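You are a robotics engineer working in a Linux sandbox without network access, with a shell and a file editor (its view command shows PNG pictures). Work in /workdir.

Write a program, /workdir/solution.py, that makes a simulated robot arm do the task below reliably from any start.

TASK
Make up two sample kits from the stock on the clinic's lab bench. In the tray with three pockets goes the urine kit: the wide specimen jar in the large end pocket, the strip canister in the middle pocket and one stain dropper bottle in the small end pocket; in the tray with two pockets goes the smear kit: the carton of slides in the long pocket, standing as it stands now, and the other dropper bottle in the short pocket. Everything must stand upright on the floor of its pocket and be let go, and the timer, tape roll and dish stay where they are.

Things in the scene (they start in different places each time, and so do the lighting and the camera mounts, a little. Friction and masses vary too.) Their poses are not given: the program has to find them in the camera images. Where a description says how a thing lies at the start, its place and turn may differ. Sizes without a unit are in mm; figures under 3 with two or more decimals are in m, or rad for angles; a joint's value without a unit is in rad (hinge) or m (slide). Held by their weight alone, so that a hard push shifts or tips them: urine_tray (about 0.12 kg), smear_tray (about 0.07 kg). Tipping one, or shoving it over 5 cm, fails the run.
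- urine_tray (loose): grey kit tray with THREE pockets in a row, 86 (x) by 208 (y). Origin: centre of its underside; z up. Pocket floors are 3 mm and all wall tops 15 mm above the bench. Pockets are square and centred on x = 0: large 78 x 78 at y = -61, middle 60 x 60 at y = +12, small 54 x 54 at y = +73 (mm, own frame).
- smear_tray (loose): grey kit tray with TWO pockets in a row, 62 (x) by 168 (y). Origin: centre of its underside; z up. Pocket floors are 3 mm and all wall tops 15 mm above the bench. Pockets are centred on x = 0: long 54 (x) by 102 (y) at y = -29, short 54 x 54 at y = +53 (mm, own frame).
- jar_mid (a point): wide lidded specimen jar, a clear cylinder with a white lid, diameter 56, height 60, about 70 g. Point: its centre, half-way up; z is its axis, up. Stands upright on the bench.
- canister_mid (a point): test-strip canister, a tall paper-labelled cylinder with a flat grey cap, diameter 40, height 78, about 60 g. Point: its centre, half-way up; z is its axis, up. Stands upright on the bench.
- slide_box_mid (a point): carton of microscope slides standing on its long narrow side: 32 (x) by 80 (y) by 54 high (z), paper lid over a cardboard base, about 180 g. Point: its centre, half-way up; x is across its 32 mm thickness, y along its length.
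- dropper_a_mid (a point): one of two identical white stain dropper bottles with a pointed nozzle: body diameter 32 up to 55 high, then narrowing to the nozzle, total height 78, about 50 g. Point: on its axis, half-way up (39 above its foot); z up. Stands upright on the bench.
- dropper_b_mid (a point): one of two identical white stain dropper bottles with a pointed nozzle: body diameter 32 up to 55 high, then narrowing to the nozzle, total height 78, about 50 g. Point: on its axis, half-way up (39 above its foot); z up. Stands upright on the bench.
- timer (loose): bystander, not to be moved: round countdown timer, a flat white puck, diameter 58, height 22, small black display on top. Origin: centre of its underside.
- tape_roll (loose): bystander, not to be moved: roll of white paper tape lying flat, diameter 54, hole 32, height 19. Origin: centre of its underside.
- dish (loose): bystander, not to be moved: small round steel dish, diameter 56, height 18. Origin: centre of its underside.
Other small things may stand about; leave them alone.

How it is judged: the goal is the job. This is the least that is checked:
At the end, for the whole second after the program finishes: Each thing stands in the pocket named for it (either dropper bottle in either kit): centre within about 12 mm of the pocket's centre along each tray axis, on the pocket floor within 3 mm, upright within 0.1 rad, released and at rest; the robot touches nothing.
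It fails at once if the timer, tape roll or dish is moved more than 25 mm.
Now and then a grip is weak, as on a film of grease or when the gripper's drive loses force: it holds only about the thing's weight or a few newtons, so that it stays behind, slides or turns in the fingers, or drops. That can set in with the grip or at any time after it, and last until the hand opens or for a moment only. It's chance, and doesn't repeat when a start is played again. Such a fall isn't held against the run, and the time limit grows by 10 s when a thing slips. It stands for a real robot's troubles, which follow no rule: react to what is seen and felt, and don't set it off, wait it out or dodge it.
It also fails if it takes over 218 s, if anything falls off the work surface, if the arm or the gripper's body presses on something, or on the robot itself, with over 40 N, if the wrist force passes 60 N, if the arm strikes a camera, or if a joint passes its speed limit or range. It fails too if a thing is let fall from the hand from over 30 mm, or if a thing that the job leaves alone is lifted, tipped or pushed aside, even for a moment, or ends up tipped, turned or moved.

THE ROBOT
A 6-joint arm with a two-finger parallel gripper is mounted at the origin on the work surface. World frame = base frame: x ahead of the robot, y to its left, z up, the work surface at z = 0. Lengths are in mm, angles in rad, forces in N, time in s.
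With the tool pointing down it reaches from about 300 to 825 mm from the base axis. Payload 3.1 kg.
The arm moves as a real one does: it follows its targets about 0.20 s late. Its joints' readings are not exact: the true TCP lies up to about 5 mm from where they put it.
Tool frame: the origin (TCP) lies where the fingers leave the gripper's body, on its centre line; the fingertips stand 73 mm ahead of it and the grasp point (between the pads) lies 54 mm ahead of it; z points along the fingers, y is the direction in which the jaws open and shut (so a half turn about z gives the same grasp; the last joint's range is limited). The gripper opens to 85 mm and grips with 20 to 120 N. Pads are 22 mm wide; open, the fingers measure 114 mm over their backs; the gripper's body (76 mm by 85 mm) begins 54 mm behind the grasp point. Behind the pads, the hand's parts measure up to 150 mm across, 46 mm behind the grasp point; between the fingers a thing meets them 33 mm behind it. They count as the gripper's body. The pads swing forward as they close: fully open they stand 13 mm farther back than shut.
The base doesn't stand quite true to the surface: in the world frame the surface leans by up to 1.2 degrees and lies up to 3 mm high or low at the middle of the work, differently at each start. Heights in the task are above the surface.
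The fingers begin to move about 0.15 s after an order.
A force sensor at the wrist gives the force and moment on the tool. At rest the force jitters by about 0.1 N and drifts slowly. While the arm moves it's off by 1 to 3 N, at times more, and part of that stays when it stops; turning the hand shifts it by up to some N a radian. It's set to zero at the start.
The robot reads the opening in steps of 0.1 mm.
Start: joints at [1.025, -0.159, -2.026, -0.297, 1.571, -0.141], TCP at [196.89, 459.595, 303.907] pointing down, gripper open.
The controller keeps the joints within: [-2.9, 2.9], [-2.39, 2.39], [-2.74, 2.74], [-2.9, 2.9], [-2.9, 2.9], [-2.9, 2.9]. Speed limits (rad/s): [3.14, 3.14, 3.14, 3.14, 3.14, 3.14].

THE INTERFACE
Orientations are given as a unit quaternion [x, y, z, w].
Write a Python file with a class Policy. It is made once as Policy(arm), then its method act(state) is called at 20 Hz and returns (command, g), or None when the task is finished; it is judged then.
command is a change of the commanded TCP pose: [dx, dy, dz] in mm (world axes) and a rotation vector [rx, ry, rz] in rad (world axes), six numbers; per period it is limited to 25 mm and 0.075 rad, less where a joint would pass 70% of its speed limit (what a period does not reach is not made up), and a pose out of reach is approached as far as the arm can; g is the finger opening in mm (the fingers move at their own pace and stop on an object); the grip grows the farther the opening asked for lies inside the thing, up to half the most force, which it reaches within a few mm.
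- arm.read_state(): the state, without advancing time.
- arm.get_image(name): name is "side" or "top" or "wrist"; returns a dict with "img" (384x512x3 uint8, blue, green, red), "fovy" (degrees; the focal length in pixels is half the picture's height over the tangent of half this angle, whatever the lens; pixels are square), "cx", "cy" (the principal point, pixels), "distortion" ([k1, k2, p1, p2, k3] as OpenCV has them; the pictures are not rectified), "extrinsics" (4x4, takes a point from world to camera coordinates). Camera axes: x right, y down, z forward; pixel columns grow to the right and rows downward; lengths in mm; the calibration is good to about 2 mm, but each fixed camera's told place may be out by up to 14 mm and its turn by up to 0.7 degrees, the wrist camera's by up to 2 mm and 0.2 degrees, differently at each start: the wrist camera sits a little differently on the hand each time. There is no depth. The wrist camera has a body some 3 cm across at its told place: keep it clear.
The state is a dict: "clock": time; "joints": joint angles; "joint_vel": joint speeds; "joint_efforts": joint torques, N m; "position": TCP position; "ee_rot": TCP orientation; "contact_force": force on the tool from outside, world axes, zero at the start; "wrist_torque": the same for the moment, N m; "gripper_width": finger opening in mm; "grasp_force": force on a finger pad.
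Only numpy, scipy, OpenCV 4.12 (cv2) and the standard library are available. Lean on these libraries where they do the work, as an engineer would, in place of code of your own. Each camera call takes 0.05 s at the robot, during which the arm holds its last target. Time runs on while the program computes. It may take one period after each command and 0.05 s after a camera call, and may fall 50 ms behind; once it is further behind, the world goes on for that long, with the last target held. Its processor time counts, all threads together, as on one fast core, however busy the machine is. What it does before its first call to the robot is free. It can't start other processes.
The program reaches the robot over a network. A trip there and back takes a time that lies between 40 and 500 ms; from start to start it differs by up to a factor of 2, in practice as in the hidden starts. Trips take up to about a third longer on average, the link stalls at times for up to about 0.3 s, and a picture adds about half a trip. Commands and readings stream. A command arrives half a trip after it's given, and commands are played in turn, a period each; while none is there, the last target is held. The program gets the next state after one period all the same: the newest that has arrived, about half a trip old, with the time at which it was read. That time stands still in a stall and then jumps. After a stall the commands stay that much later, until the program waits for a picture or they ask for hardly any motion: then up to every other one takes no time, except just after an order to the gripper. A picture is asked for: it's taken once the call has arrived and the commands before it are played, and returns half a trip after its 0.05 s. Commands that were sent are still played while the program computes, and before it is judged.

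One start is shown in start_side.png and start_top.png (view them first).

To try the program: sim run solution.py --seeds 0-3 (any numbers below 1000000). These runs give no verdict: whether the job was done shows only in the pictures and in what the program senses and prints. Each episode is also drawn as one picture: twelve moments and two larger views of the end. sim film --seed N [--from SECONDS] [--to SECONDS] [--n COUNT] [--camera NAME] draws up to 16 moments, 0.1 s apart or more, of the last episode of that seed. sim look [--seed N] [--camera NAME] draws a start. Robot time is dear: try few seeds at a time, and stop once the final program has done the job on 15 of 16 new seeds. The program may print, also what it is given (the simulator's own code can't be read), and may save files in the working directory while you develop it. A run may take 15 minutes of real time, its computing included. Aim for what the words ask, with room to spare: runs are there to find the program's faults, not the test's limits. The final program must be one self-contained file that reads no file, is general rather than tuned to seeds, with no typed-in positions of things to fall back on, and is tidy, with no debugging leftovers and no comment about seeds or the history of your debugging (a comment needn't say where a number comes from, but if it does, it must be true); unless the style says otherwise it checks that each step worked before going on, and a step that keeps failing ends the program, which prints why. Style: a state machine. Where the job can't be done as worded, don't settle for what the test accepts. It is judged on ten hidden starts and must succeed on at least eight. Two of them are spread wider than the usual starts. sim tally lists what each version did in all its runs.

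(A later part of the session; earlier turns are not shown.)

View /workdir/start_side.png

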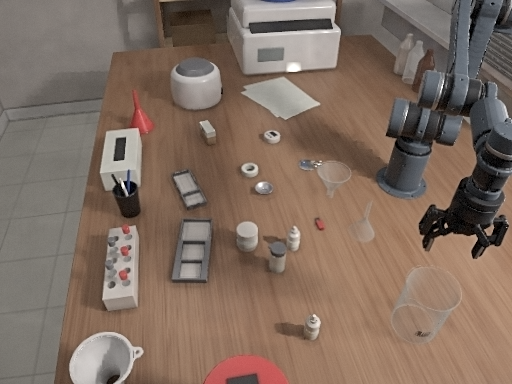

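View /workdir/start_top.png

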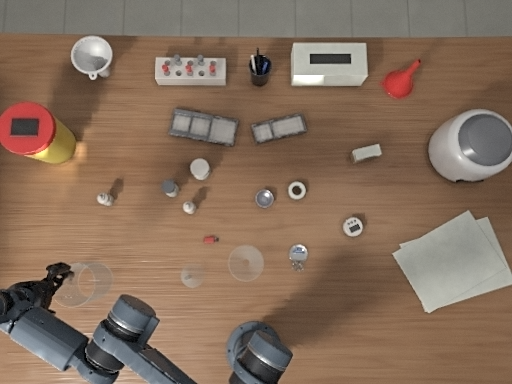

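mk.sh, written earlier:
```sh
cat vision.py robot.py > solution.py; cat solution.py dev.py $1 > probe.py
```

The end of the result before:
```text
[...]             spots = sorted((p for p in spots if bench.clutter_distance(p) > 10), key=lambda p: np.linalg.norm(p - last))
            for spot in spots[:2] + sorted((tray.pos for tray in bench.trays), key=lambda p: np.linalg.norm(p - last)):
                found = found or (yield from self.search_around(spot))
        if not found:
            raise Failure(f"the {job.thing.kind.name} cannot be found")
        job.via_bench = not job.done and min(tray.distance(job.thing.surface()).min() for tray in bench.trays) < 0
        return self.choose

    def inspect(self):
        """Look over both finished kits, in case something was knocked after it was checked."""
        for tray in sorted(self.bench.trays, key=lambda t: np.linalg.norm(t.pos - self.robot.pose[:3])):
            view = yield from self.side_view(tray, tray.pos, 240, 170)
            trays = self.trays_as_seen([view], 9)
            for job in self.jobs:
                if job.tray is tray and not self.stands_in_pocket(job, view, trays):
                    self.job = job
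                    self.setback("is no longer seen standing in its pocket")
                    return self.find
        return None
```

```bash
cd /workdir && sh mk.sh && wc -l solution.py && cat solution.py | sed -n 1,700p
```

```bash
cd /workdir && sim tally; cat inj.py; cat dev.py
```

```text
1326 solution.py
"""Make up the urine kit and the smear kit from the stock on the bench.

The top camera gives rough places. The wrist camera identifies and locates each thing by fitting
its outline to the edges in the pictures. A state machine then moves the things one at a time,
checks each step, and finds a thing again (standing it up if need be) when it has slipped.
Lengths are in mm, angles in rad, forces in N.
"""
import copy
from dataclasses import dataclass, field, replace
from itertools import product

import cv2
import numpy as np
from scipy import ndimage
from scipy.optimize import least_squares, linear_sum_assignment
from scipy.spatial.transform import Rotation

cv2.setNumThreads(1)
UP = np.array([0.0, 0.0, 1.0])


# ---------------------------------------------------------------- things

def wrap(angle):
    return (angle + np.pi) % (2 * np.pi) - np.pi


def rotation(vector):
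    return cv2.Rodrigues(np.asarray(vector, float))[0]


def turn(yaw):
    return rotation(yaw * UP)


def lathe(*profile):
    """Points on a solid of revolution, from (radius, height) pairs."""
    a = np.linspace(0, 2 * np.pi, 24, endpoint=False)
    return np.vstack([np.c_[r * np.cos(a), r * np.sin(a), np.full_like(a, z)] for r, z in profile])


def block(x, y, z):
    """The points of a grid, from their values on each axis; two values each give the corners of a box."""
    return np.array(list(product(x, y, z)), float)


@dataclass(frozen=True, eq=False)
class Kind:
    """A kind of thing. Its own frame has the origin at the centre of its foot, with z up."""
    name: str
    size: tuple
    round: bool
    parts: tuple              # convex solids that make up what looks grey or white
    rim: np.ndarray           # a level rim that shows as an edge from above
    grip_height: float = 0.0  # where the grasp point goes when it stands upright
    pale_dark: tuple = ()     # two heights that tell its ends apart by their shade
    bands: tuple = ()         # rings around its side that show as edges
    pockets: tuple = ()       # (y, width, length) of each


def cylinder(name, diameter, height, **rest):
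    r = diameter / 2 - 0.3
    return Kind(name, (diameter, diameter, height), True, (lathe((r, 0), (r, height)),), lathe((r, height)), **rest)


def cuboid(name, width, length, height, grey_from=0, **rest):
    x, y = (-width / 2, width / 2), (-length / 2, length / 2)
    return Kind(name, (width, length, height), False, (block(x, y, (grey_from, height)),), block(x, y, (height,)), **rest)


JAR = cylinder("jar", 56, 60, grip_height=36, pale_dark=(54, 5))
CANISTER = cylinder("canister", 40, 78, grip_height=53, pale_dark=(6, 73), bands=(lathe((19.7, 63)),))
DROPPER = Kind("dropper", (32, 32, 78), True,
               (lathe((15.5, 0), (15.5, 54), (11, 58)), lathe((8, 58), (8, 66), (3, 78))), lathe((15.5, 54)), 51)
CARTON = cuboid("carton", 32, 80, 54, grey_from=37, grip_height=36)
URINE_TRAY = cuboid("urine tray", 86, 208, 15, pockets=((-61, 78, 78), (12, 60, 60), (73, 54, 54)))
SMEAR_TRAY = cuboid("smear tray", 62, 168, 15, pockets=((-29, 54, 102), (53, 54, 54)))
TIMER = cylinder("timer", 58, 22)
TAPE = cylinder("tape roll", 54, 19)
DISH = Kind("dish", (56, 56, 18), True, (lathe((14, 0), (28, 18)),), lathe((28, 18)))
TRAYS = (URINE_TRAY, SMEAR_TRAY)
STOCK = (JAR, CANISTER, DROPPER, CARTON, DROPPER)  # in the order of the trays' pockets
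BYSTANDERS = (TIMER, TAPE, DISH)
POCKET_FLOOR = 3.0


@dataclass(eq=False)
class Thing:
    kind: Kind
    pos: np.ndarray
    rot: np.ndarray = field(default_factory=lambda: np.eye(3))
    score: float = 0.0  # how well it matched the pictures

    def world(self, points):
        return np.asarray(points, float) @ self.rot.T + self.pos

    def own(self, points):
        return (points - self.pos) @ self.rot

    @property
    def centre(self):
        return self.world([0, 0, self.kind.size[2] / 2])

    @property
    def lean(self):
        return np.arccos(np.clip(self.rot[2, 2], -1, 1))

    @property
    def fallen(self):
        return self.lean > 0.7

    def along(self, yaw):
        """The bearing along its length that is nearest to a yaw."""
        return yaw + wrap(2 * (np.arctan2(self.rot[1, 1], self.rot[0, 1]) - yaw)) / 2

    def surface(self):
        """Points spread over the cylinder or box that encloses it."""
        w, l, h = self.kind.size
        levels = np.linspace(0, h, 4)
        if self.kind.round:
            return self.world(lathe(*[(w / 2, z) for z in levels])[::2])
        return self.world(block((-w / 2, w / 2), np.linspace(-l / 2, l / 2, 6), levels))

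    def distance(self, points):
        """Signed distance of points from the cylinder or box that encloses it."""
        out = np.abs((points - self.centre) @ self.rot)
        if self.kind.round:
            out[..., 0], out[..., 1] = np.hypot(out[..., 0], out[..., 1]), 0
            out = out[..., ::2] - np.array(self.kind.size[::2]) / 2
        else:
            out = out - np.array(self.kind.size) / 2
        return np.linalg.norm(np.maximum(out, 0), axis=-1) + np.minimum(out.max(axis=-1), 0)

    def nudged(self, step):
        """A copy shifted by step[:3] and turned about its centre by the rotation vector step[3:]."""
        rot = rotation(step[3:]) @ self.rot
        return replace(self, rot=rot, pos=self.centre + step[:3] - rot[:, 2] * self.kind.size[2] / 2)

    def take(self, other):
        self.pos, self.rot, self.score = other.pos, other.rot, other.score


def resting(kind, rot, point):
    """A thing turned by rot, with its centre above a point and its lowest part at that point's height."""
    thing = Thing(kind, np.zeros(3), rot)
    thing.pos = point - np.r_[thing.centre[:2], thing.surface()[:, 2].min()]
    return thing


def upmost(thing):
    """The direction, in a thing's own frame, that is up when it rests flat on what is now its lowest side."""
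    up = thing.rot[2]
    if thing.kind.round and abs(up[2]) < 0.75:
        return np.r_[up[:2], 0] / np.linalg.norm(up[:2])
    axis = np.abs(up).argmax()
    return np.eye(3)[axis] * np.sign(up[axis])


def levelled(thing, tolerance=0.13):
    """A thing that nearly rests flat, turned so that it does."""
    swing = np.cross(thing.rot @ upmost(thing), UP)
    sine = np.linalg.norm(swing)
    return thing.nudged(np.r_[0, 0, 0, swing * np.arcsin(sine) / sine]) if 0 < sine < tolerance else thing


# ---------------------------------------------------------------- vision

def sample(image, uv):
    out = cv2.remap(image, uv.reshape(-1, uv.shape[-2], 2).astype(np.float32), None, cv2.INTER_LINEAR)
    return out.reshape(uv.shape[:-1] + image.shape[2:])


class View:
    """A rectified picture with its camera, and how grey (unlike the wooden bench) each pixel is."""

    def __init__(self, shot):
        h, w = shot["img"].shape[:2]
        f = h / 2 / np.tan(np.radians(shot["fovy"]) / 2)
        self.K = np.array([[f, 0, shot["cx"]], [0, f, shot["cy"]], [0, 0, 1]])
        self.E = np.array(shot["extrinsics"], float)
        self.eye = -self.E[:3, :3].T @ self.E[:3, 3]
        u, v = cv2.initUndistortRectifyMap(self.K, np.asarray(shot["distortion"], float), None, self.K, (w, h), cv2.CV_32FC1)
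        img = cv2.remap(shot["img"].astype(np.float32), u, v, cv2.INTER_LINEAR, borderMode=cv2.BORDER_REPLICATE)
        self.valid = np.zeros((h, w), np.uint8)
        self.valid[4:-4, 4:-4] = ((u > 3) & (u < w - 4) & (v > 3) & (v < h - 4))[4:-4, 4:-4]
        blue, green, red = cv2.split(cv2.GaussianBlur(img, (0, 0), 0.7))
        warmth = (red - blue) / (red + blue + 10)
        self.warmth = warmth / float(np.percentile(warmth[::4, ::4], 70))
        self.grey = np.clip(1 - self.warmth, 0, 0.9) / 0.9
        self.light = np.log((red + green + blue) / 3 + 10)
        self.yellow = (green - blue) / (np.abs(red - blue) + 15)
        self.slopes = cv2.merge([cv2.Sobel(cv2.GaussianBlur(a, (0, 0), 0.8), cv2.CV_32F, dx, 1 - dx, scale=1 / 8)
                                 for a in (self.grey, self.light) for dx in (1, 0)])

    def project(self, points):
        p = points @ (self.K @ self.E[:3, :3]).T + self.K @ self.E[:3, 3]
        return p[..., :2] / np.maximum(p[..., 2:], 1.0)

    def at_height(self, uv, z):
        ray = np.insert(np.asarray(uv, float), 2, 1, axis=-1) @ np.linalg.inv(self.K).T @ self.E[:3, :3]
        return self.eye + ray * ((z - self.eye[2]) / ray[..., 2:])

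    def hull(self, points):
        return cv2.convexHull(np.rint(self.project(points)).astype(np.int32))

    def paint(self, mask, solids, value, margin=0):
        for solid in solids:
            cv2.fillConvexPoly(mask, self.hull(solid), value)
            if margin:
                cv2.polylines(mask, [self.hull(solid)], True, value, 2 * margin)

    def without(self, things):
        """A copy in which the hand's edges, and those that these things account for, count for next to nothing."""
        limit = self.valid.astype(np.float32)
        for thing in things:
            for y, w, l in thing.kind.pockets:
                rims = [block((-w / 2, w / 2), (y - l / 2, y + l / 2), (z,)) for z in (POCKET_FLOOR, thing.kind.size[2])]
                for rim in rims + [thing.kind.rim, thing.kind.parts[0]]:
                    cv2.polylines(limit, [self.hull(thing.world(rim))], True, 0.01, 4)
        self.paint(limit, [thing.surface() for thing in things if not thing.kind.pockets], 0, 3)
        view = copy.copy(self)
        strength = np.maximum(np.linalg.norm(self.slopes, axis=-1), 1e-6)
        view.slopes = self.slopes * np.minimum(limit * self.valid / strength, 1)[..., None]
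        return view

    def occupied(self, things):
        """For each pixel, the evidence (-1 to 1) that it shows something other than the bench and these things."""
        evidence = np.clip(3 * self.grey - 1, -1, 1)
        for tray in (thing for thing in things if thing.kind.pockets):
            walls = np.zeros_like(self.valid)
            self.paint(walls, [tray.surface()], 1)
            evidence[cv2.dilate(walls, np.ones((3, 3))) > 0] = 0
            for y, w, l in tray.kind.pockets:
                self.paint(walls, [tray.world(block((-w / 2, w / 2), (y - l / 2, y + l / 2), (POCKET_FLOOR,)))], 0)
            walls = (cv2.erode(walls, np.ones((3, 3))) & self.valid) > 0
            if walls.any():
                evidence[walls] = np.clip((self.light[walls] - np.percentile(self.light[walls], 60) - 0.2) * 10, -0.5, 1)
        self.paint(evidence, [thing.surface() for thing in things if not thing.kind.pockets], -0.5)
        return evidence * self.valid

    def edges(self, uv, normal):
        """Evidence for an outline at uv: greyness ends there, or brightness changes beside something grey."""
        s = sample(self.slopes, uv)
        fade = -(s[..., 0] * normal[..., 0] + s[..., 1] * normal[..., 1])
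        step = np.abs(s[..., 2] * normal[..., 0] + s[..., 3] * normal[..., 1])
        along = np.abs(s[..., 2] * normal[..., 1] - s[..., 3] * normal[..., 0])
        inside = np.clip(2.5 * sample(self.grey, uv - 3 * normal) - 0.4, 0, 1)
        return (np.maximum(fade, 0) + 1.5 * np.maximum(step - along, 0)) * inside


def outline(thing, view, spacing=4.0):
    """Visible points of a thing's outline (own frame), their outward normals in the picture, and their share."""
    parts, bands, eye = thing.kind.parts, thing.kind.bands, thing.own(view.eye)
    solids = parts + bands + ((thing.kind.rim,) if eye[2] > thing.kind.size[2] else ())
    points, normals, owner, hulls = [], [], [], []
    for k, solid in enumerate(solids):
        uv = view.project(thing.world(solid)).astype(np.float32)
        order = cv2.convexHull(uv, returnPoints=False).ravel()
        hulls.append(uv[order])
        order = np.r_[order, order[0]]
        side = np.diff(uv[order], axis=0)
        size = np.maximum(np.linalg.norm(side, axis=1), 1e-6)
        ends = np.r_[0, np.cumsum(size)]
        count = int(np.clip(ends[-1] / spacing, 8, 480 / spacing))
        s = (np.arange(count) + 0.5) * ends[-1] / count
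        i = np.searchsorted(ends, s) - 1
        t = ((s - ends[i]) / size[i])[:, None]
        points.append(solid[order[i]] * (1 - t) + solid[order[i + 1]] * t)
        normals.append(np.c_[side[i, 1], -side[i, 0]] / size[i, None])
        owner.append(np.full(count, k))
    points, normals, owner = np.vstack(points), np.vstack(normals), np.concatenate(owner)
    uv = view.project(thing.world(points))
    depth = np.array([[cv2.pointPolygonTest(hull, p, True) for p in uv.tolist()] for hull in hulls[:len(parts)]])
    depth[owner == np.arange(len(parts))[:, None]] = -1
    exposed = np.where(owner < len(parts), depth.max(axis=0) < 0, depth[0] > 3)
    on_band = (owner >= len(parts)) & (owner < len(parts) + len(bands))
    exposed &= ~on_band | ((points * (eye - points))[:, :2].sum(axis=1) > 0)
    seen = exposed & (sample(view.valid, uv) > 0)
    return points[seen], normals[seen], seen.sum() / max(exposed.sum(), 1)


def match(thing, views, shifts=np.zeros((1, 3)), spacing=4.0):
    """How much of a thing's outline shows in the views (0 to 1), for each of several shifts of it."""
    total, weight, fullest = np.zeros(len(shifts)), 0.0, 0.0
    for view in views:
        points, normals, share = outline(thing, view, spacing)
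        if share > 0.3:
            uv = view.project(thing.world(points) + shifts[:, None])
            total += share * np.tanh(view.edges(uv, normals) / 0.08).mean(axis=1)
            weight, fullest = weight + share, max(fullest, share)
    return total / max(weight, 0.3) * min(fullest / 0.8, 1)


FILL_WEIGHT = 0.5


def filling(thing, views, maps, shifts=np.zeros((1, 3))):
    """The mean, over a thing's inside, of one evidence map per view; for each of several shifts of it."""
    low, high = thing.kind.parts[0].min(axis=0), thing.kind.parts[0].max(axis=0)
    inside = thing.world(low + (high - low) * block((0.2, 0.5, 0.8), (0.2, 0.5, 0.8), (0.08, 0.3, 0.53, 0.76)))
    return np.mean([sample(m, view.project(inside + shifts[:, None])).mean(axis=1) for view, m in zip(views, maps)], axis=0)


def search(guesses, views, reach, step=3.0, maps=None):
    """Each guess moved to its best place on a level grid around it; the best comes first."""
    a = np.arange(-reach, reach + 0.1, step)
    shifts, found = block(a, a, (0,)), []
    for guess in guesses:
        scores = match(guess, views, shifts, 7.0) + (FILL_WEIGHT * filling(guess, views, maps, shifts) if maps else 0)
        found.append(replace(guess, pos=guess.pos + shifts[scores.argmax()], score=scores.max()))
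    return sorted(found, key=lambda t: -t.score)


def refine(thing, views, freedom, spans=(6, 4, 2.5)):
    """Pull a thing's outline onto the nearest edges. Each row of freedom is a likely error, as for nudged()."""
    freedom, x = np.asarray(freedom, float), np.zeros(len(freedom))
    for span in spans:
        now, offsets, pairs = thing.nudged(x @ freedom), np.arange(-span, span + 0.1, 0.5), []
        for view in views:
            points, normals, share = outline(now, view)
< truncated lines 322-398 >
... 0.38, 0), (0, -0.38, 0), (0.17, 0, 0), (-0.17, 0, 0)] if on_tray else [])
    return sides + [turn(yaw) @ rotation(lean) for yaw in yaws[:12] for lean in leans]


def locate(kind, views, maps, point, on_tray):
    """The pose, standing or fallen, in which a thing near a point of the bench best fits the views and their maps."""
    rests = (POCKET_FLOOR / 2, 12) if on_tray else (0,)

    def fitted(guess, freedom):
        fit = refine(guess, views, freedom, (5, 3, 2.5))
        afloat = abs(fit.surface()[:, 2].min() - point[2] - rests[-1] / 2) - rests[-1] / 2 - 5
        doubt = 0.02 * max(afloat, 0) + 0.1 * (1 - shading(fit, views))
        return replace(fit, score=fit.score + FILL_WEIGHT * float(filling(fit, views, maps)[0]) - doubt)

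    def candidates(spot):
        guesses = [resting(kind, rot, spot + z * UP) for rot in attitudes(kind, on_tray) for z in rests]
        return search(guesses, views, 36, 4.0, maps)

    found = candidates(point)
    seen_at = np.r_[found[0].world(kind.parts[0].mean(axis=0))[:2], point[2]]
    if np.linalg.norm(seen_at - point) > 20:
        found = candidates(seen_at)
    upright = max((fitted(t, standing(kind, 4)) for t in [t for t in found if t.lean < 0.01][:3]), key=lambda t: t.score)
    tried = [t for t in found if t.fallen][:10] + [t for t in found if t.lean > 0.01 and not t.fallen][:4]
    best = levelled(max((fitted(t, TUMBLED) for t in tried), key=lambda t: t.score))
    if upright.score > best.score - 0.03:
        return upright
    if best.fallen and not on_tray:
        best = fitted(resting(kind, best.rot, np.r_[best.centre[:2], point[2]]), TUMBLED[[0, 1, 5]])
    return orient_carton(best, views) if kind is CARTON and best.fallen else best


def identify(top, pixel, offset, views):
    """The best fit of each loose kind to whatever stands at a pixel of the top picture."""
    fits = {}
    for kind in dict.fromkeys(STOCK + BYSTANDERS):
        grey_middle = np.vstack(kind.parts)[:, 2].mean()
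        pos = top.at_height(pixel, grey_middle) - grey_middle * UP + offset
        guesses = [Thing(kind, pos, turn(yaw)) for yaw in ([0] if kind.round else np.arange(0, np.pi, np.pi / 12))]
        fits[kind] = refine(search(guesses, views, 15)[0], views, standing(kind, 4))
    return fits


def has_shifted(before, after, thing):
    """Whether a held thing, whose pose in the first of two wrist pictures is known, has moved in the second."""
    mask = np.zeros_like(before.valid)
    before.paint(mask, [thing.surface()], 1)
    v, u = np.nonzero(mask & before.valid)
    a, b = (np.tanh(np.abs(view.slopes[..., 3]) / 0.04) for view in (before, after))
    shifts = np.arange(-40, 16)
    likeness = np.array([np.corrcoef(a[v, u], b[np.clip(v + shift, 0, len(b) - 1), u])[0, 1] for shift in shifts])
    still = likeness[np.abs(shifts) <= 3].max()
    return not (still > max(0.25, 0.6 * likeness.max()) and still >= likeness[np.abs(shifts) <= 10].max())


# ---------------------------------------------------------------- the bench as a whole

MAP_STEP = 3.0
MAP_XY = np.stack(np.meshgrid(np.arange(0, 990, MAP_STEP), np.arange(-780, 780, MAP_STEP), indexing="ij"), axis=-1)
MAP_RADIUS = np.linalg.norm(MAP_XY, axis=-1)


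def ground_map(view, image, z, offset=np.zeros(3)):
    """A picture laid out on the plane at height z, on the grid MAP_XY."""
    return sample(image, view.project(np.insert(MAP_XY, 2, z, axis=-1) - offset))


def rough_trays(top):
    """Both trays as the top camera places them; which end is which stays open."""
    grey = ground_map(top, top.grey, 12)
    around = np.stack(np.meshgrid(*[np.arange(-42, 43) * MAP_STEP] * 2, indexing="ij"), axis=-1)
    allowed, trays = (MAP_RADIUS > 330) & (MAP_RADIUS < 810) & (MAP_XY[..., 0] > 250), []
    for kind in TRAYS:
        fits = []
        for yaw in np.arange(-np.pi / 2, np.pi / 2, np.pi / 24):
            out = (np.abs(around @ turn(yaw)[:2, :2]) - np.array(kind.size[:2]) / 2).max(axis=-1)
            body, border = out < 0, (out > 3) & (out < 15)
            fit = cv2.filter2D(grey, -1, (body / body.sum() - border / border.sum()).astype(np.float32)) * allowed
            fits.append(Thing(kind, np.r_[MAP_XY.reshape(-1, 2)[fit.argmax()], 0], turn(yaw), fit.max()))
        trays.append(refine(max(fits, key=lambda t: t.score), [top], standing(kind, 0.01)))
        allowed &= trays[-1].distance(np.insert(MAP_XY, 2, 5, axis=-1)) > 20
    return trays


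def grey_spots(view, known, offset=np.zeros(3)):
    """The pixels at which a small grey or white thing stands within reach, apart from the known things."""
    grey = view.grey * view.valid
    margin = int(np.ceil(6 * view.K[0, 0] / view.eye[2]))
    view.paint(grey, [thing.surface() - offset for thing in known], 0, margin)
    solid = ndimage.binary_fill_holes(ground_map(view, grey, 30) > 0.42)
    wide = ndimage.distance_transform_edt(solid) * MAP_STEP > 44
    if wide.any():
        solid &= ndimage.distance_transform_edt(~wide) * MAP_STEP > 50
    solid = solid.astype(np.float32)
    blob = cv2.GaussianBlur(solid, (0, 0), 14 / MAP_STEP) - cv2.GaussianBlur(solid, (0, 0), 40 / MAP_STEP)
    peaks, count = ndimage.label((blob > 0.85 * ndimage.maximum_filter(blob, 15)) & (blob > 0.22))
    spots = [MAP_XY[peaks == k].mean(axis=0) for k in range(1, count + 1)]
    return [view.project(np.r_[spot, 30]) for spot in spots if 295 < np.linalg.norm(spot) < 810 and spot[0] > 200]


class Bench:
    """The surface, the known things on it, and the unknown clutter around them."""

    def __init__(self, things, top, offset):
        self.things, self.top_offset = things, offset
        self.trays = [t for t in things if t.kind.pockets]
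        self.middle = np.mean([t.pos[:2] for t in things], axis=0)
        weight = np.array([1 / 1.5 if t.kind.pockets else 1 / 3 if t.kind in STOCK else 1 / 8 for t in things])
        rows = np.array([np.r_[t.pos[:2] - self.middle, 1] for t in things]) * weight[:, None]
        heights = np.array([t.pos[2] for t in things]) * weight
        self.plane = np.linalg.lstsq(np.vstack([rows, np.diag([80, 80, 0])]), np.r_[heights, 0, 0, 0], rcond=None)[0]
        coloured = (top.warmth > 1.38) | (np.abs(top.yellow - np.median(top.yellow)) > 0.2)
        foreign = ((cv2.GaussianBlur(top.grey, (0, 0), 1.2) > 0.27) | coloured).astype(np.uint8)
        top.paint(foreign, [t.surface() - offset for t in things], 0, 4)
        labels = ndimage.label(ndimage.binary_opening(ground_map(top, foreign, 0, offset), np.ones((3, 3))))[0]
        large = np.bincount(labels.ravel())[labels] * MAP_STEP ** 2 > 2000
        # Clutter has no known height: whatever is wide is taken to be tall.
        self.clutter = [((ndimage.distance_transform_edt(~mask) - ndimage.distance_transform_edt(mask)) * MAP_STEP, height)
                        for mask, height in (((labels > 0) & large, 150), (labels > 0, 20))]

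    def height(self, points):
        return (points[..., :2] - self.middle) @ self.plane[:2] + self.plane[2]

    def under(self, point):
        return np.r_[point[:2], self.height(point)]

    def others(self, thing):
        return [t for t in self.things if t is not thing]

    def clutter_distance(self, points):
        cell = np.clip(np.rint((points[..., :2] - MAP_XY[0, 0]) / MAP_STEP).astype(int), 0, np.array(MAP_RADIUS.shape) - 1)
        return np.min([np.maximum(gap[cell[..., 0], cell[..., 1]], points[..., 2] - height)
                       for gap, height in self.clutter], axis=0)

    def room(self, points, but=None):
        """The least distance of each set of points (last but one axis) from everything except one thing."""
        gap = self.clutter_distance(points)
        gap = np.where(points[..., 2] > 12, np.maximum(gap, 2 + gap / 15), gap)  # its outline is rough: a last resort, not a bar
        low, high = points.reshape(-1, 3).min(axis=0), points.reshape(-1, 3).max(axis=0)
        for thing in self.others(but):
            if np.linalg.norm(np.clip(thing.centre, low, high) - thing.centre) < 60 + max(thing.kind.size) / 2:
                gap = np.minimum(gap, thing.distance(points))
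        return gap.min(axis=-1)

    def near_tray(self, point):
        return any(tray.distance(self.under(point) + 5 * UP) < 40 for tray in self.trays)


# ---------------------------------------------------------------- arm and hand

PERIOD = 0.05
LAG = 0.3  # time enough for the arm to catch up with its commands
GRASP_POINT = 54.0
OPEN = 85.0
SHOULDER, UPPER_ARM, FOREARM, SIDE_OFFSET, WRIST_LINK, HAND_LINK = 234.2, 338.0, 356.4, 70.3, 207.6, 159.9
LINK_RADIUS = 55.0
DOWN = np.diag([1.0, -1.0, -1.0])


def pose_of(point, yaw, tilt=(0.0, 0.0)):
    """A hand pose: the grasp point, the tilt from pointing down (rotation vector, x and y), and the yaw."""
    return np.r_[point, tilt, yaw].astype(float)


def pose_from(rot, point):
    """The hand pose with this rotation and grasp point, its yaw within half a turn of the last joint's zero."""
    axis = np.cross(-UP, rot[:, 2])
    sine = np.linalg.norm(axis)
    tilt = axis * np.arctan2(sine, -rot[2, 2]) / max(sine, 1e-9)
    level, zero = rotation(-tilt) @ rot, base_angle(point)
    return pose_of(point, zero + wrap(np.arctan2(level[1, 0], level[0, 0]) - zero), tilt[:2])


def tool_rotation(pose):
    return rotation([pose[3], pose[4], 0]) @ turn(pose[5]) @ DOWN


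def tcp(pose):
    return pose[:3] - GRASP_POINT * tool_rotation(pose)[:, 2]


def raised(pose, height):
    return pose + np.r_[0, 0, height, 0, 0, 0]


def base_angle(point):
    return np.arctan2(point[1], point[0]) - np.arcsin(SIDE_OFFSET / max(np.hypot(*point[:2]), SIDE_OFFSET))


def wrist_link(pose):
    """Points along the link between the fourth and fifth joints, or None if the pose is out of easy reach."""
    rot = tool_rotation(pose)
    outer = pose[:3] - (GRASP_POINT + HAND_LINK) * rot[:, 2]
    outward = turn(base_angle(outer))[:, 0]
    pitch = np.arctan2(-rot[2, 2], rot[:, 2] @ outward)
    link = np.sin(pitch) * outward + np.cos(pitch) * UP
    inner = outer - WRIST_LINK * link
    span = np.hypot(inner @ outward, inner[2] - SHOULDER)
    last_joint = np.arccos(np.clip(link @ rot[:, 0], -1, 1))
    if last_joint < 2.7 and inner @ outward > 60 and 143 < span < 0.96 * (UPPER_ARM + FOREARM):
        return np.linspace(inner, outer, 6)
    return None


def fingertip(opening):
    """How far the fingertips stand ahead of the TCP."""
    return 73 - 13 * (opening / OPEN) ** 2


def hand_blocks(opening):
    """The parts of the hand that the wrist camera can see, as convex solids in the tool frame."""
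    half, tip = opening / 2, fingertip(opening)
    solids = [block((-14, 14), (-45, 45), (-10, 0))]
    for s in (1, -1):
        solids += [block((-12, 12), (s * (half - 2), s * (half + 15)), (tip - 38, tip + 2)),
                   block((-15, 15), (s * (half + 6), s * (half + 24)), (0, tip - 28)),
                   np.vstack([block((-21, 21), (s * (half + 2), s * 77), (tip - 50, tip - 46)),
                              block((-21, 21), (s * 12, s * 77), (-25,))])]
    return solids


PALM = np.vstack([block((-19, -9, 0, 9, 19), (-12, 0, 12), (21,)), block((-38, -19, 19, 38), (-42, 0, 42), (0,))])
CAMERA = block((-17, 17), (-17, 17), (-17, 17))


def hand_points(opening, camera):
    """Points on the outside of the hand and its camera, in the tool frame but measured from the grasp point."""
    half, tip = opening / 2, fingertip(opening)
    finger = [block((-11, 0, 11), (half, half + 5, half + 10), (tip,)), block((-11, 0, 11), (half + 14.5,), (tip - 12,))]
    finger += [block((-18, 0, 18), (y,), (z,)) for y, z in np.linspace((half + 16, tip - 28), (63 + half * 0.3, 8), 4)]
    finger = np.vstack(finger)
    body = block((-38, 38), (-42, 42), (-40, -80))
    return np.vstack([finger, finger * [1, -1, 1], PALM, body, CAMERA + camera]) - GRASP_POINT * UP


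def placed(points, poses):
    """Points that move with the hand (measured from the grasp point), at each of several poses."""
    return np.array([points @ tool_rotation(pose).T + pose[:3] for pose in poses])


def bezier(*controls, count=24):
    """Poses along a Bezier curve."""
    points = np.repeat(np.array(controls, float)[:, None], count, axis=1)
    t = np.linspace(0, 1, count)[:, None]
    while len(points) > 1:
        points = points[:-1] * (1 - t) + points[1:] * t
    return points[0]


# ---------------------------------------------------------------- planning

HOVER = 130.0  # height of the grasp point at which the empty hand clears all the stock
STAGE = 35.0   # height above its place from which a thing is set down; the pads then still flank its top


class Failure(Exception):
    """The job cannot go on; the message says why."""


@dataclass
class Grasp:
    pose: np.ndarray
    opening: float
    width: float         # of the thing between the pads
    held: Thing          # in the tool frame, measured from the grasp point
    next_up: np.ndarray  # the direction in the thing's frame that is to point up when it is set down
    room: float = 0.0
    merit: float = 0.0

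    def thing_at(self, pose):
        rot = tool_rotation(pose)
        return Thing(self.held.kind, pose[:3] + rot @ self.held.pos, rot @ self.held.rot)

    def pose_for(self, thing):
        rot = thing.rot @ self.held.rot.T
        return pose_from(rot, thing.pos - rot @ self.held.pos)


def make_grasp(thing, jaw, approach, point, spare, next_up):
    """A grasp from its jaw axis, approach direction and grasp point, all in the thing's own frame."""
    tool = np.c_[np.cross(jaw, approach), jaw, approach]
    width = np.abs(jaw) @ thing.kind.size
    held = Thing(thing.kind, -point @ tool, tool.T)
    return Grasp(pose_from(thing.rot @ tool, thing.world(point)), width + spare, width, held, next_up)


def upright_grasps(thing):
    """Grasps from above, each with a handicap for being shallow or for opening narrowly."""
    grip = thing.kind.grip_height * UP
    rot = rotation(np.cross(thing.rot[:, 2], UP) / 2) @ thing.rot  # a lean is hard to see: half of it is safe either way
    thing = replace(thing, rot=rot, pos=thing.world(grip) - rot @ grip)
    spins = np.arange(0, 2 * np.pi, np.pi / 12) if thing.kind.round else (0, np.pi)
    extras = (0,) if thing.kind is DROPPER else (0, 7, 13)
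    slants = (0,) if np.linalg.norm(thing.pos[:2]) > 385 else (0, -0.3, 0.3)  # close to the base, upright is out of reach
    for spin, extra, spare, slant in product(spins, extras, (22, 14), slants):
        spun, approach = replace(thing, rot=thing.rot @ turn(spin)), np.array([0, np.sin(slant), -np.cos(slant)])
        grasp = make_grasp(spun, np.eye(3)[0], approach, grip + extra * UP, spare, UP)
        yield grasp, 0.2 * extra + 0.35 * (22 - spare) + 10 * abs(slant)


def righting_grasps(thing):
    """Slanted grasps from which a fallen thing can be given a quarter turn towards standing."""
    x, y, _ = np.eye(3)
    up, frames, rises = upmost(thing), [(thing, 0.0)], (0, 8, 16)
```

```text
versions 1-1: 1 runs
version 2, probe.py: 4 runs, on seeds 1-4; peak wrist force 3 N, highest fall 0 mm, largest shift of a thing to be left alone 0 mm
version 3, probe.py: 2 runs, on seeds 10-11; peak wrist force 13 N, highest fall 0 mm, largest shift of a thing to be left alone 0 mm
version 4, probe.py: 1 runs, on seeds 13; peak wrist force 6 N, highest fall 26 mm, largest shift of a thing to be left alone 0 mm
version 5, probe.py: 2 runs, on seeds 12,18; peak wrist force 18 N, highest fall 0 mm, largest shift of a thing to be left alone 0 mm
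version 6, probe.py: 2 runs, on seeds 14-15; peak wrist force 20 N, highest fall 26 mm, largest shift of a thing to be left alone 0 mm
version 7, probe.py: 4 runs, on seeds 20-23; peak wrist force 20 N, highest fall 0 mm, largest shift of a thing to be left alone 0 mm
version 8, probe.py: 1 runs, on seeds 26; peak wrist force 22 N, highest fall 2 mm, largest shift of a thing to be left alone 0 mm
version 9, probe.py: 1 runs, on seeds 27; peak wrist force 14 N, highest fall 4 mm, largest shift of a thing to be left alone 0 mm
version 10, probe.py: 1 runs, on seeds 28; peak wrist force 24 N, highest fall 3 mm, largest shift of a thing to be left alone 0 mm
version 11, probe.py: 1 runs, on seeds 29; peak wrist force 17 N, highest fall 0 mm, largest shift of a thing to be left alone 0 mm
version 12, probe.py: 2 runs, on seeds 514,543; peak wrist force 25 N, highest fall 0 mm, largest shift of a thing to be left alone 0 mm
version 13, probe.py: 2 runs, on seeds 30,514; peak wrist force 19 N, highest fall 0 mm, largest shift of a thing to be left alone 0 mm
The program as it stands hasn't run.

# test harness only: let each thing go once, part of the way through its carry
import random as _rnd
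_P2=Policy
class Policy(_P2):
    dropped_jobs=None; n=0; until=-1
    def inject(s,r):
        if s.dropped_jobs is None: s.dropped_jobs=set(); s.frac=_rnd.uniform(.2,1.0)
        if _cur[0]=='carry' and s.job not in s.dropped_jobs and len(s.dropped_jobs)<4:
            a,b=s.route[0,:2],s.route[-1,:2]
            if np.linalg.norm(s.robot.pose[:2]-b)<(1.02-s.frac)*np.linalg.norm(a-b):
                s.dropped_jobs.add(s.job); s.n=5; print('  INJECT',s.job.thing.kind.name,round(s.frac,2),s.robot.pose); s.frac=_rnd.uniform(.2,1.0)
        if s.n>0:
            s.n-=1; return r[0],s.grasp.width+3
        return r


import pickle as _pk, time as _tm
np.set_printoptions(precision=2,suppress=True,linewidth=200)
_P=Policy; _rec=[]; _log=[]; _cur=['']
_tr=Robot.trust_reading
def _tr2(s):
    p=s.pose; yield from _tr(s)
    if _cur[0]!='survey': _note.append('sync %s'%(s.pose-p)[:3].round(1))
Robot.trust_reading=_tr2
class _Arm:
    def __init__(s,a): s.a=a
    def read_state(s): return s.a.read_state()
    def get_image(s,n):
        im=s.a.get_image(n); _rec.append(dict(im,name=n,st=s.a.read_state(),tag=_cur[0])); return im
_sih=has_shifted
def has_shifted(*a):
    r=_sih(*a)
    if r: print('      shift',r,_cur[0])
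    return r
_loc=locate
def locate(kind,views,maps,point,on):
    r=_loc(kind,views,maps,point,on); print('      locate',kind.name,point,on,'->',r.centre,r.rot[:,2],round(r.score,2)); return r
_rel=relocate
def relocate(t,views,*a):
    r=_rel(t,views,*a)
    if not t.kind.pockets and _cur[0] in('check','inspect','sight'): _note.append('%s %s %s %.2f'%(_cur[0][:3],t.kind.name[:3],t.own(r.pos).round(1),r.score))
    return r
_note=[]
class Policy(_P):
    def __init__(s,arm): super().__init__(_Arm(arm))
    def act(s,st):
        _log.append(dict(st,tag=_cur[0]))
        r=super().act(st)
        if r is not None: r=s.inject(r)
        if r is None or (st['clock']>214 and not hasattr(s,'sv') and not setattr(s,'sv',1)): _pk.dump((_rec,_log,[(t.kind.name,t.pos,t.rot) for t in s.bench.things] if s.bench else None),open('data/r_%d.pkl'%(_tm.time()*1000),'wb')); print('saved',int(_tm.time()*1000))
        return r
    def inject(s,r): return r
    def stands_in_pocket(s,job,*a):
        r=super().stands_in_pocket(job,*a); _note[-1]+='/%.2f'%(job.thing.score if r else -9); return r
    def run(s):
        state=s.survey
        try:
            while state:
                n=_cur[0]=state.__name__; t0=s.robot.state['clock']
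                state=yield from state()
                if n=='survey':
                    print('survey %.1f views %d plane'%(s.robot.state['clock'],len(_rec)-2),s.bench.plane*[1000,1000,1],'; '.join('%s %s %.2f'%(t.kind.name[:3],t.pos.round(0),t.score) for t in s.bench.things))
                if n=='sight' and s.route is not None and s.grasp: _note.append('room %.0f open %d yaw %.1f lift %.0f len %.0f'%(s.grasp.room,s.grasp.opening,s.grasp.pose[5],s.route[0,2]-s.grasp.pose[2],np.linalg.norm(np.diff(s.route[:,:3],axis=0),axis=1).sum()))
                if n=='lower': _note.append('touch %.1f%s'%(s.robot.reading()[2]-s.grasp.pose_for(s.target)[2],' SLIPPED' if s.slipped else ''))
                if n in('check','find','inspect'): print('  %.0f %s:'%(s.robot.state['clock'],n),' | '.join(_note)); _note.clear()
            print("Both kits are made up.")
        except Failure as why: print('Stopped:',why,_note)
```

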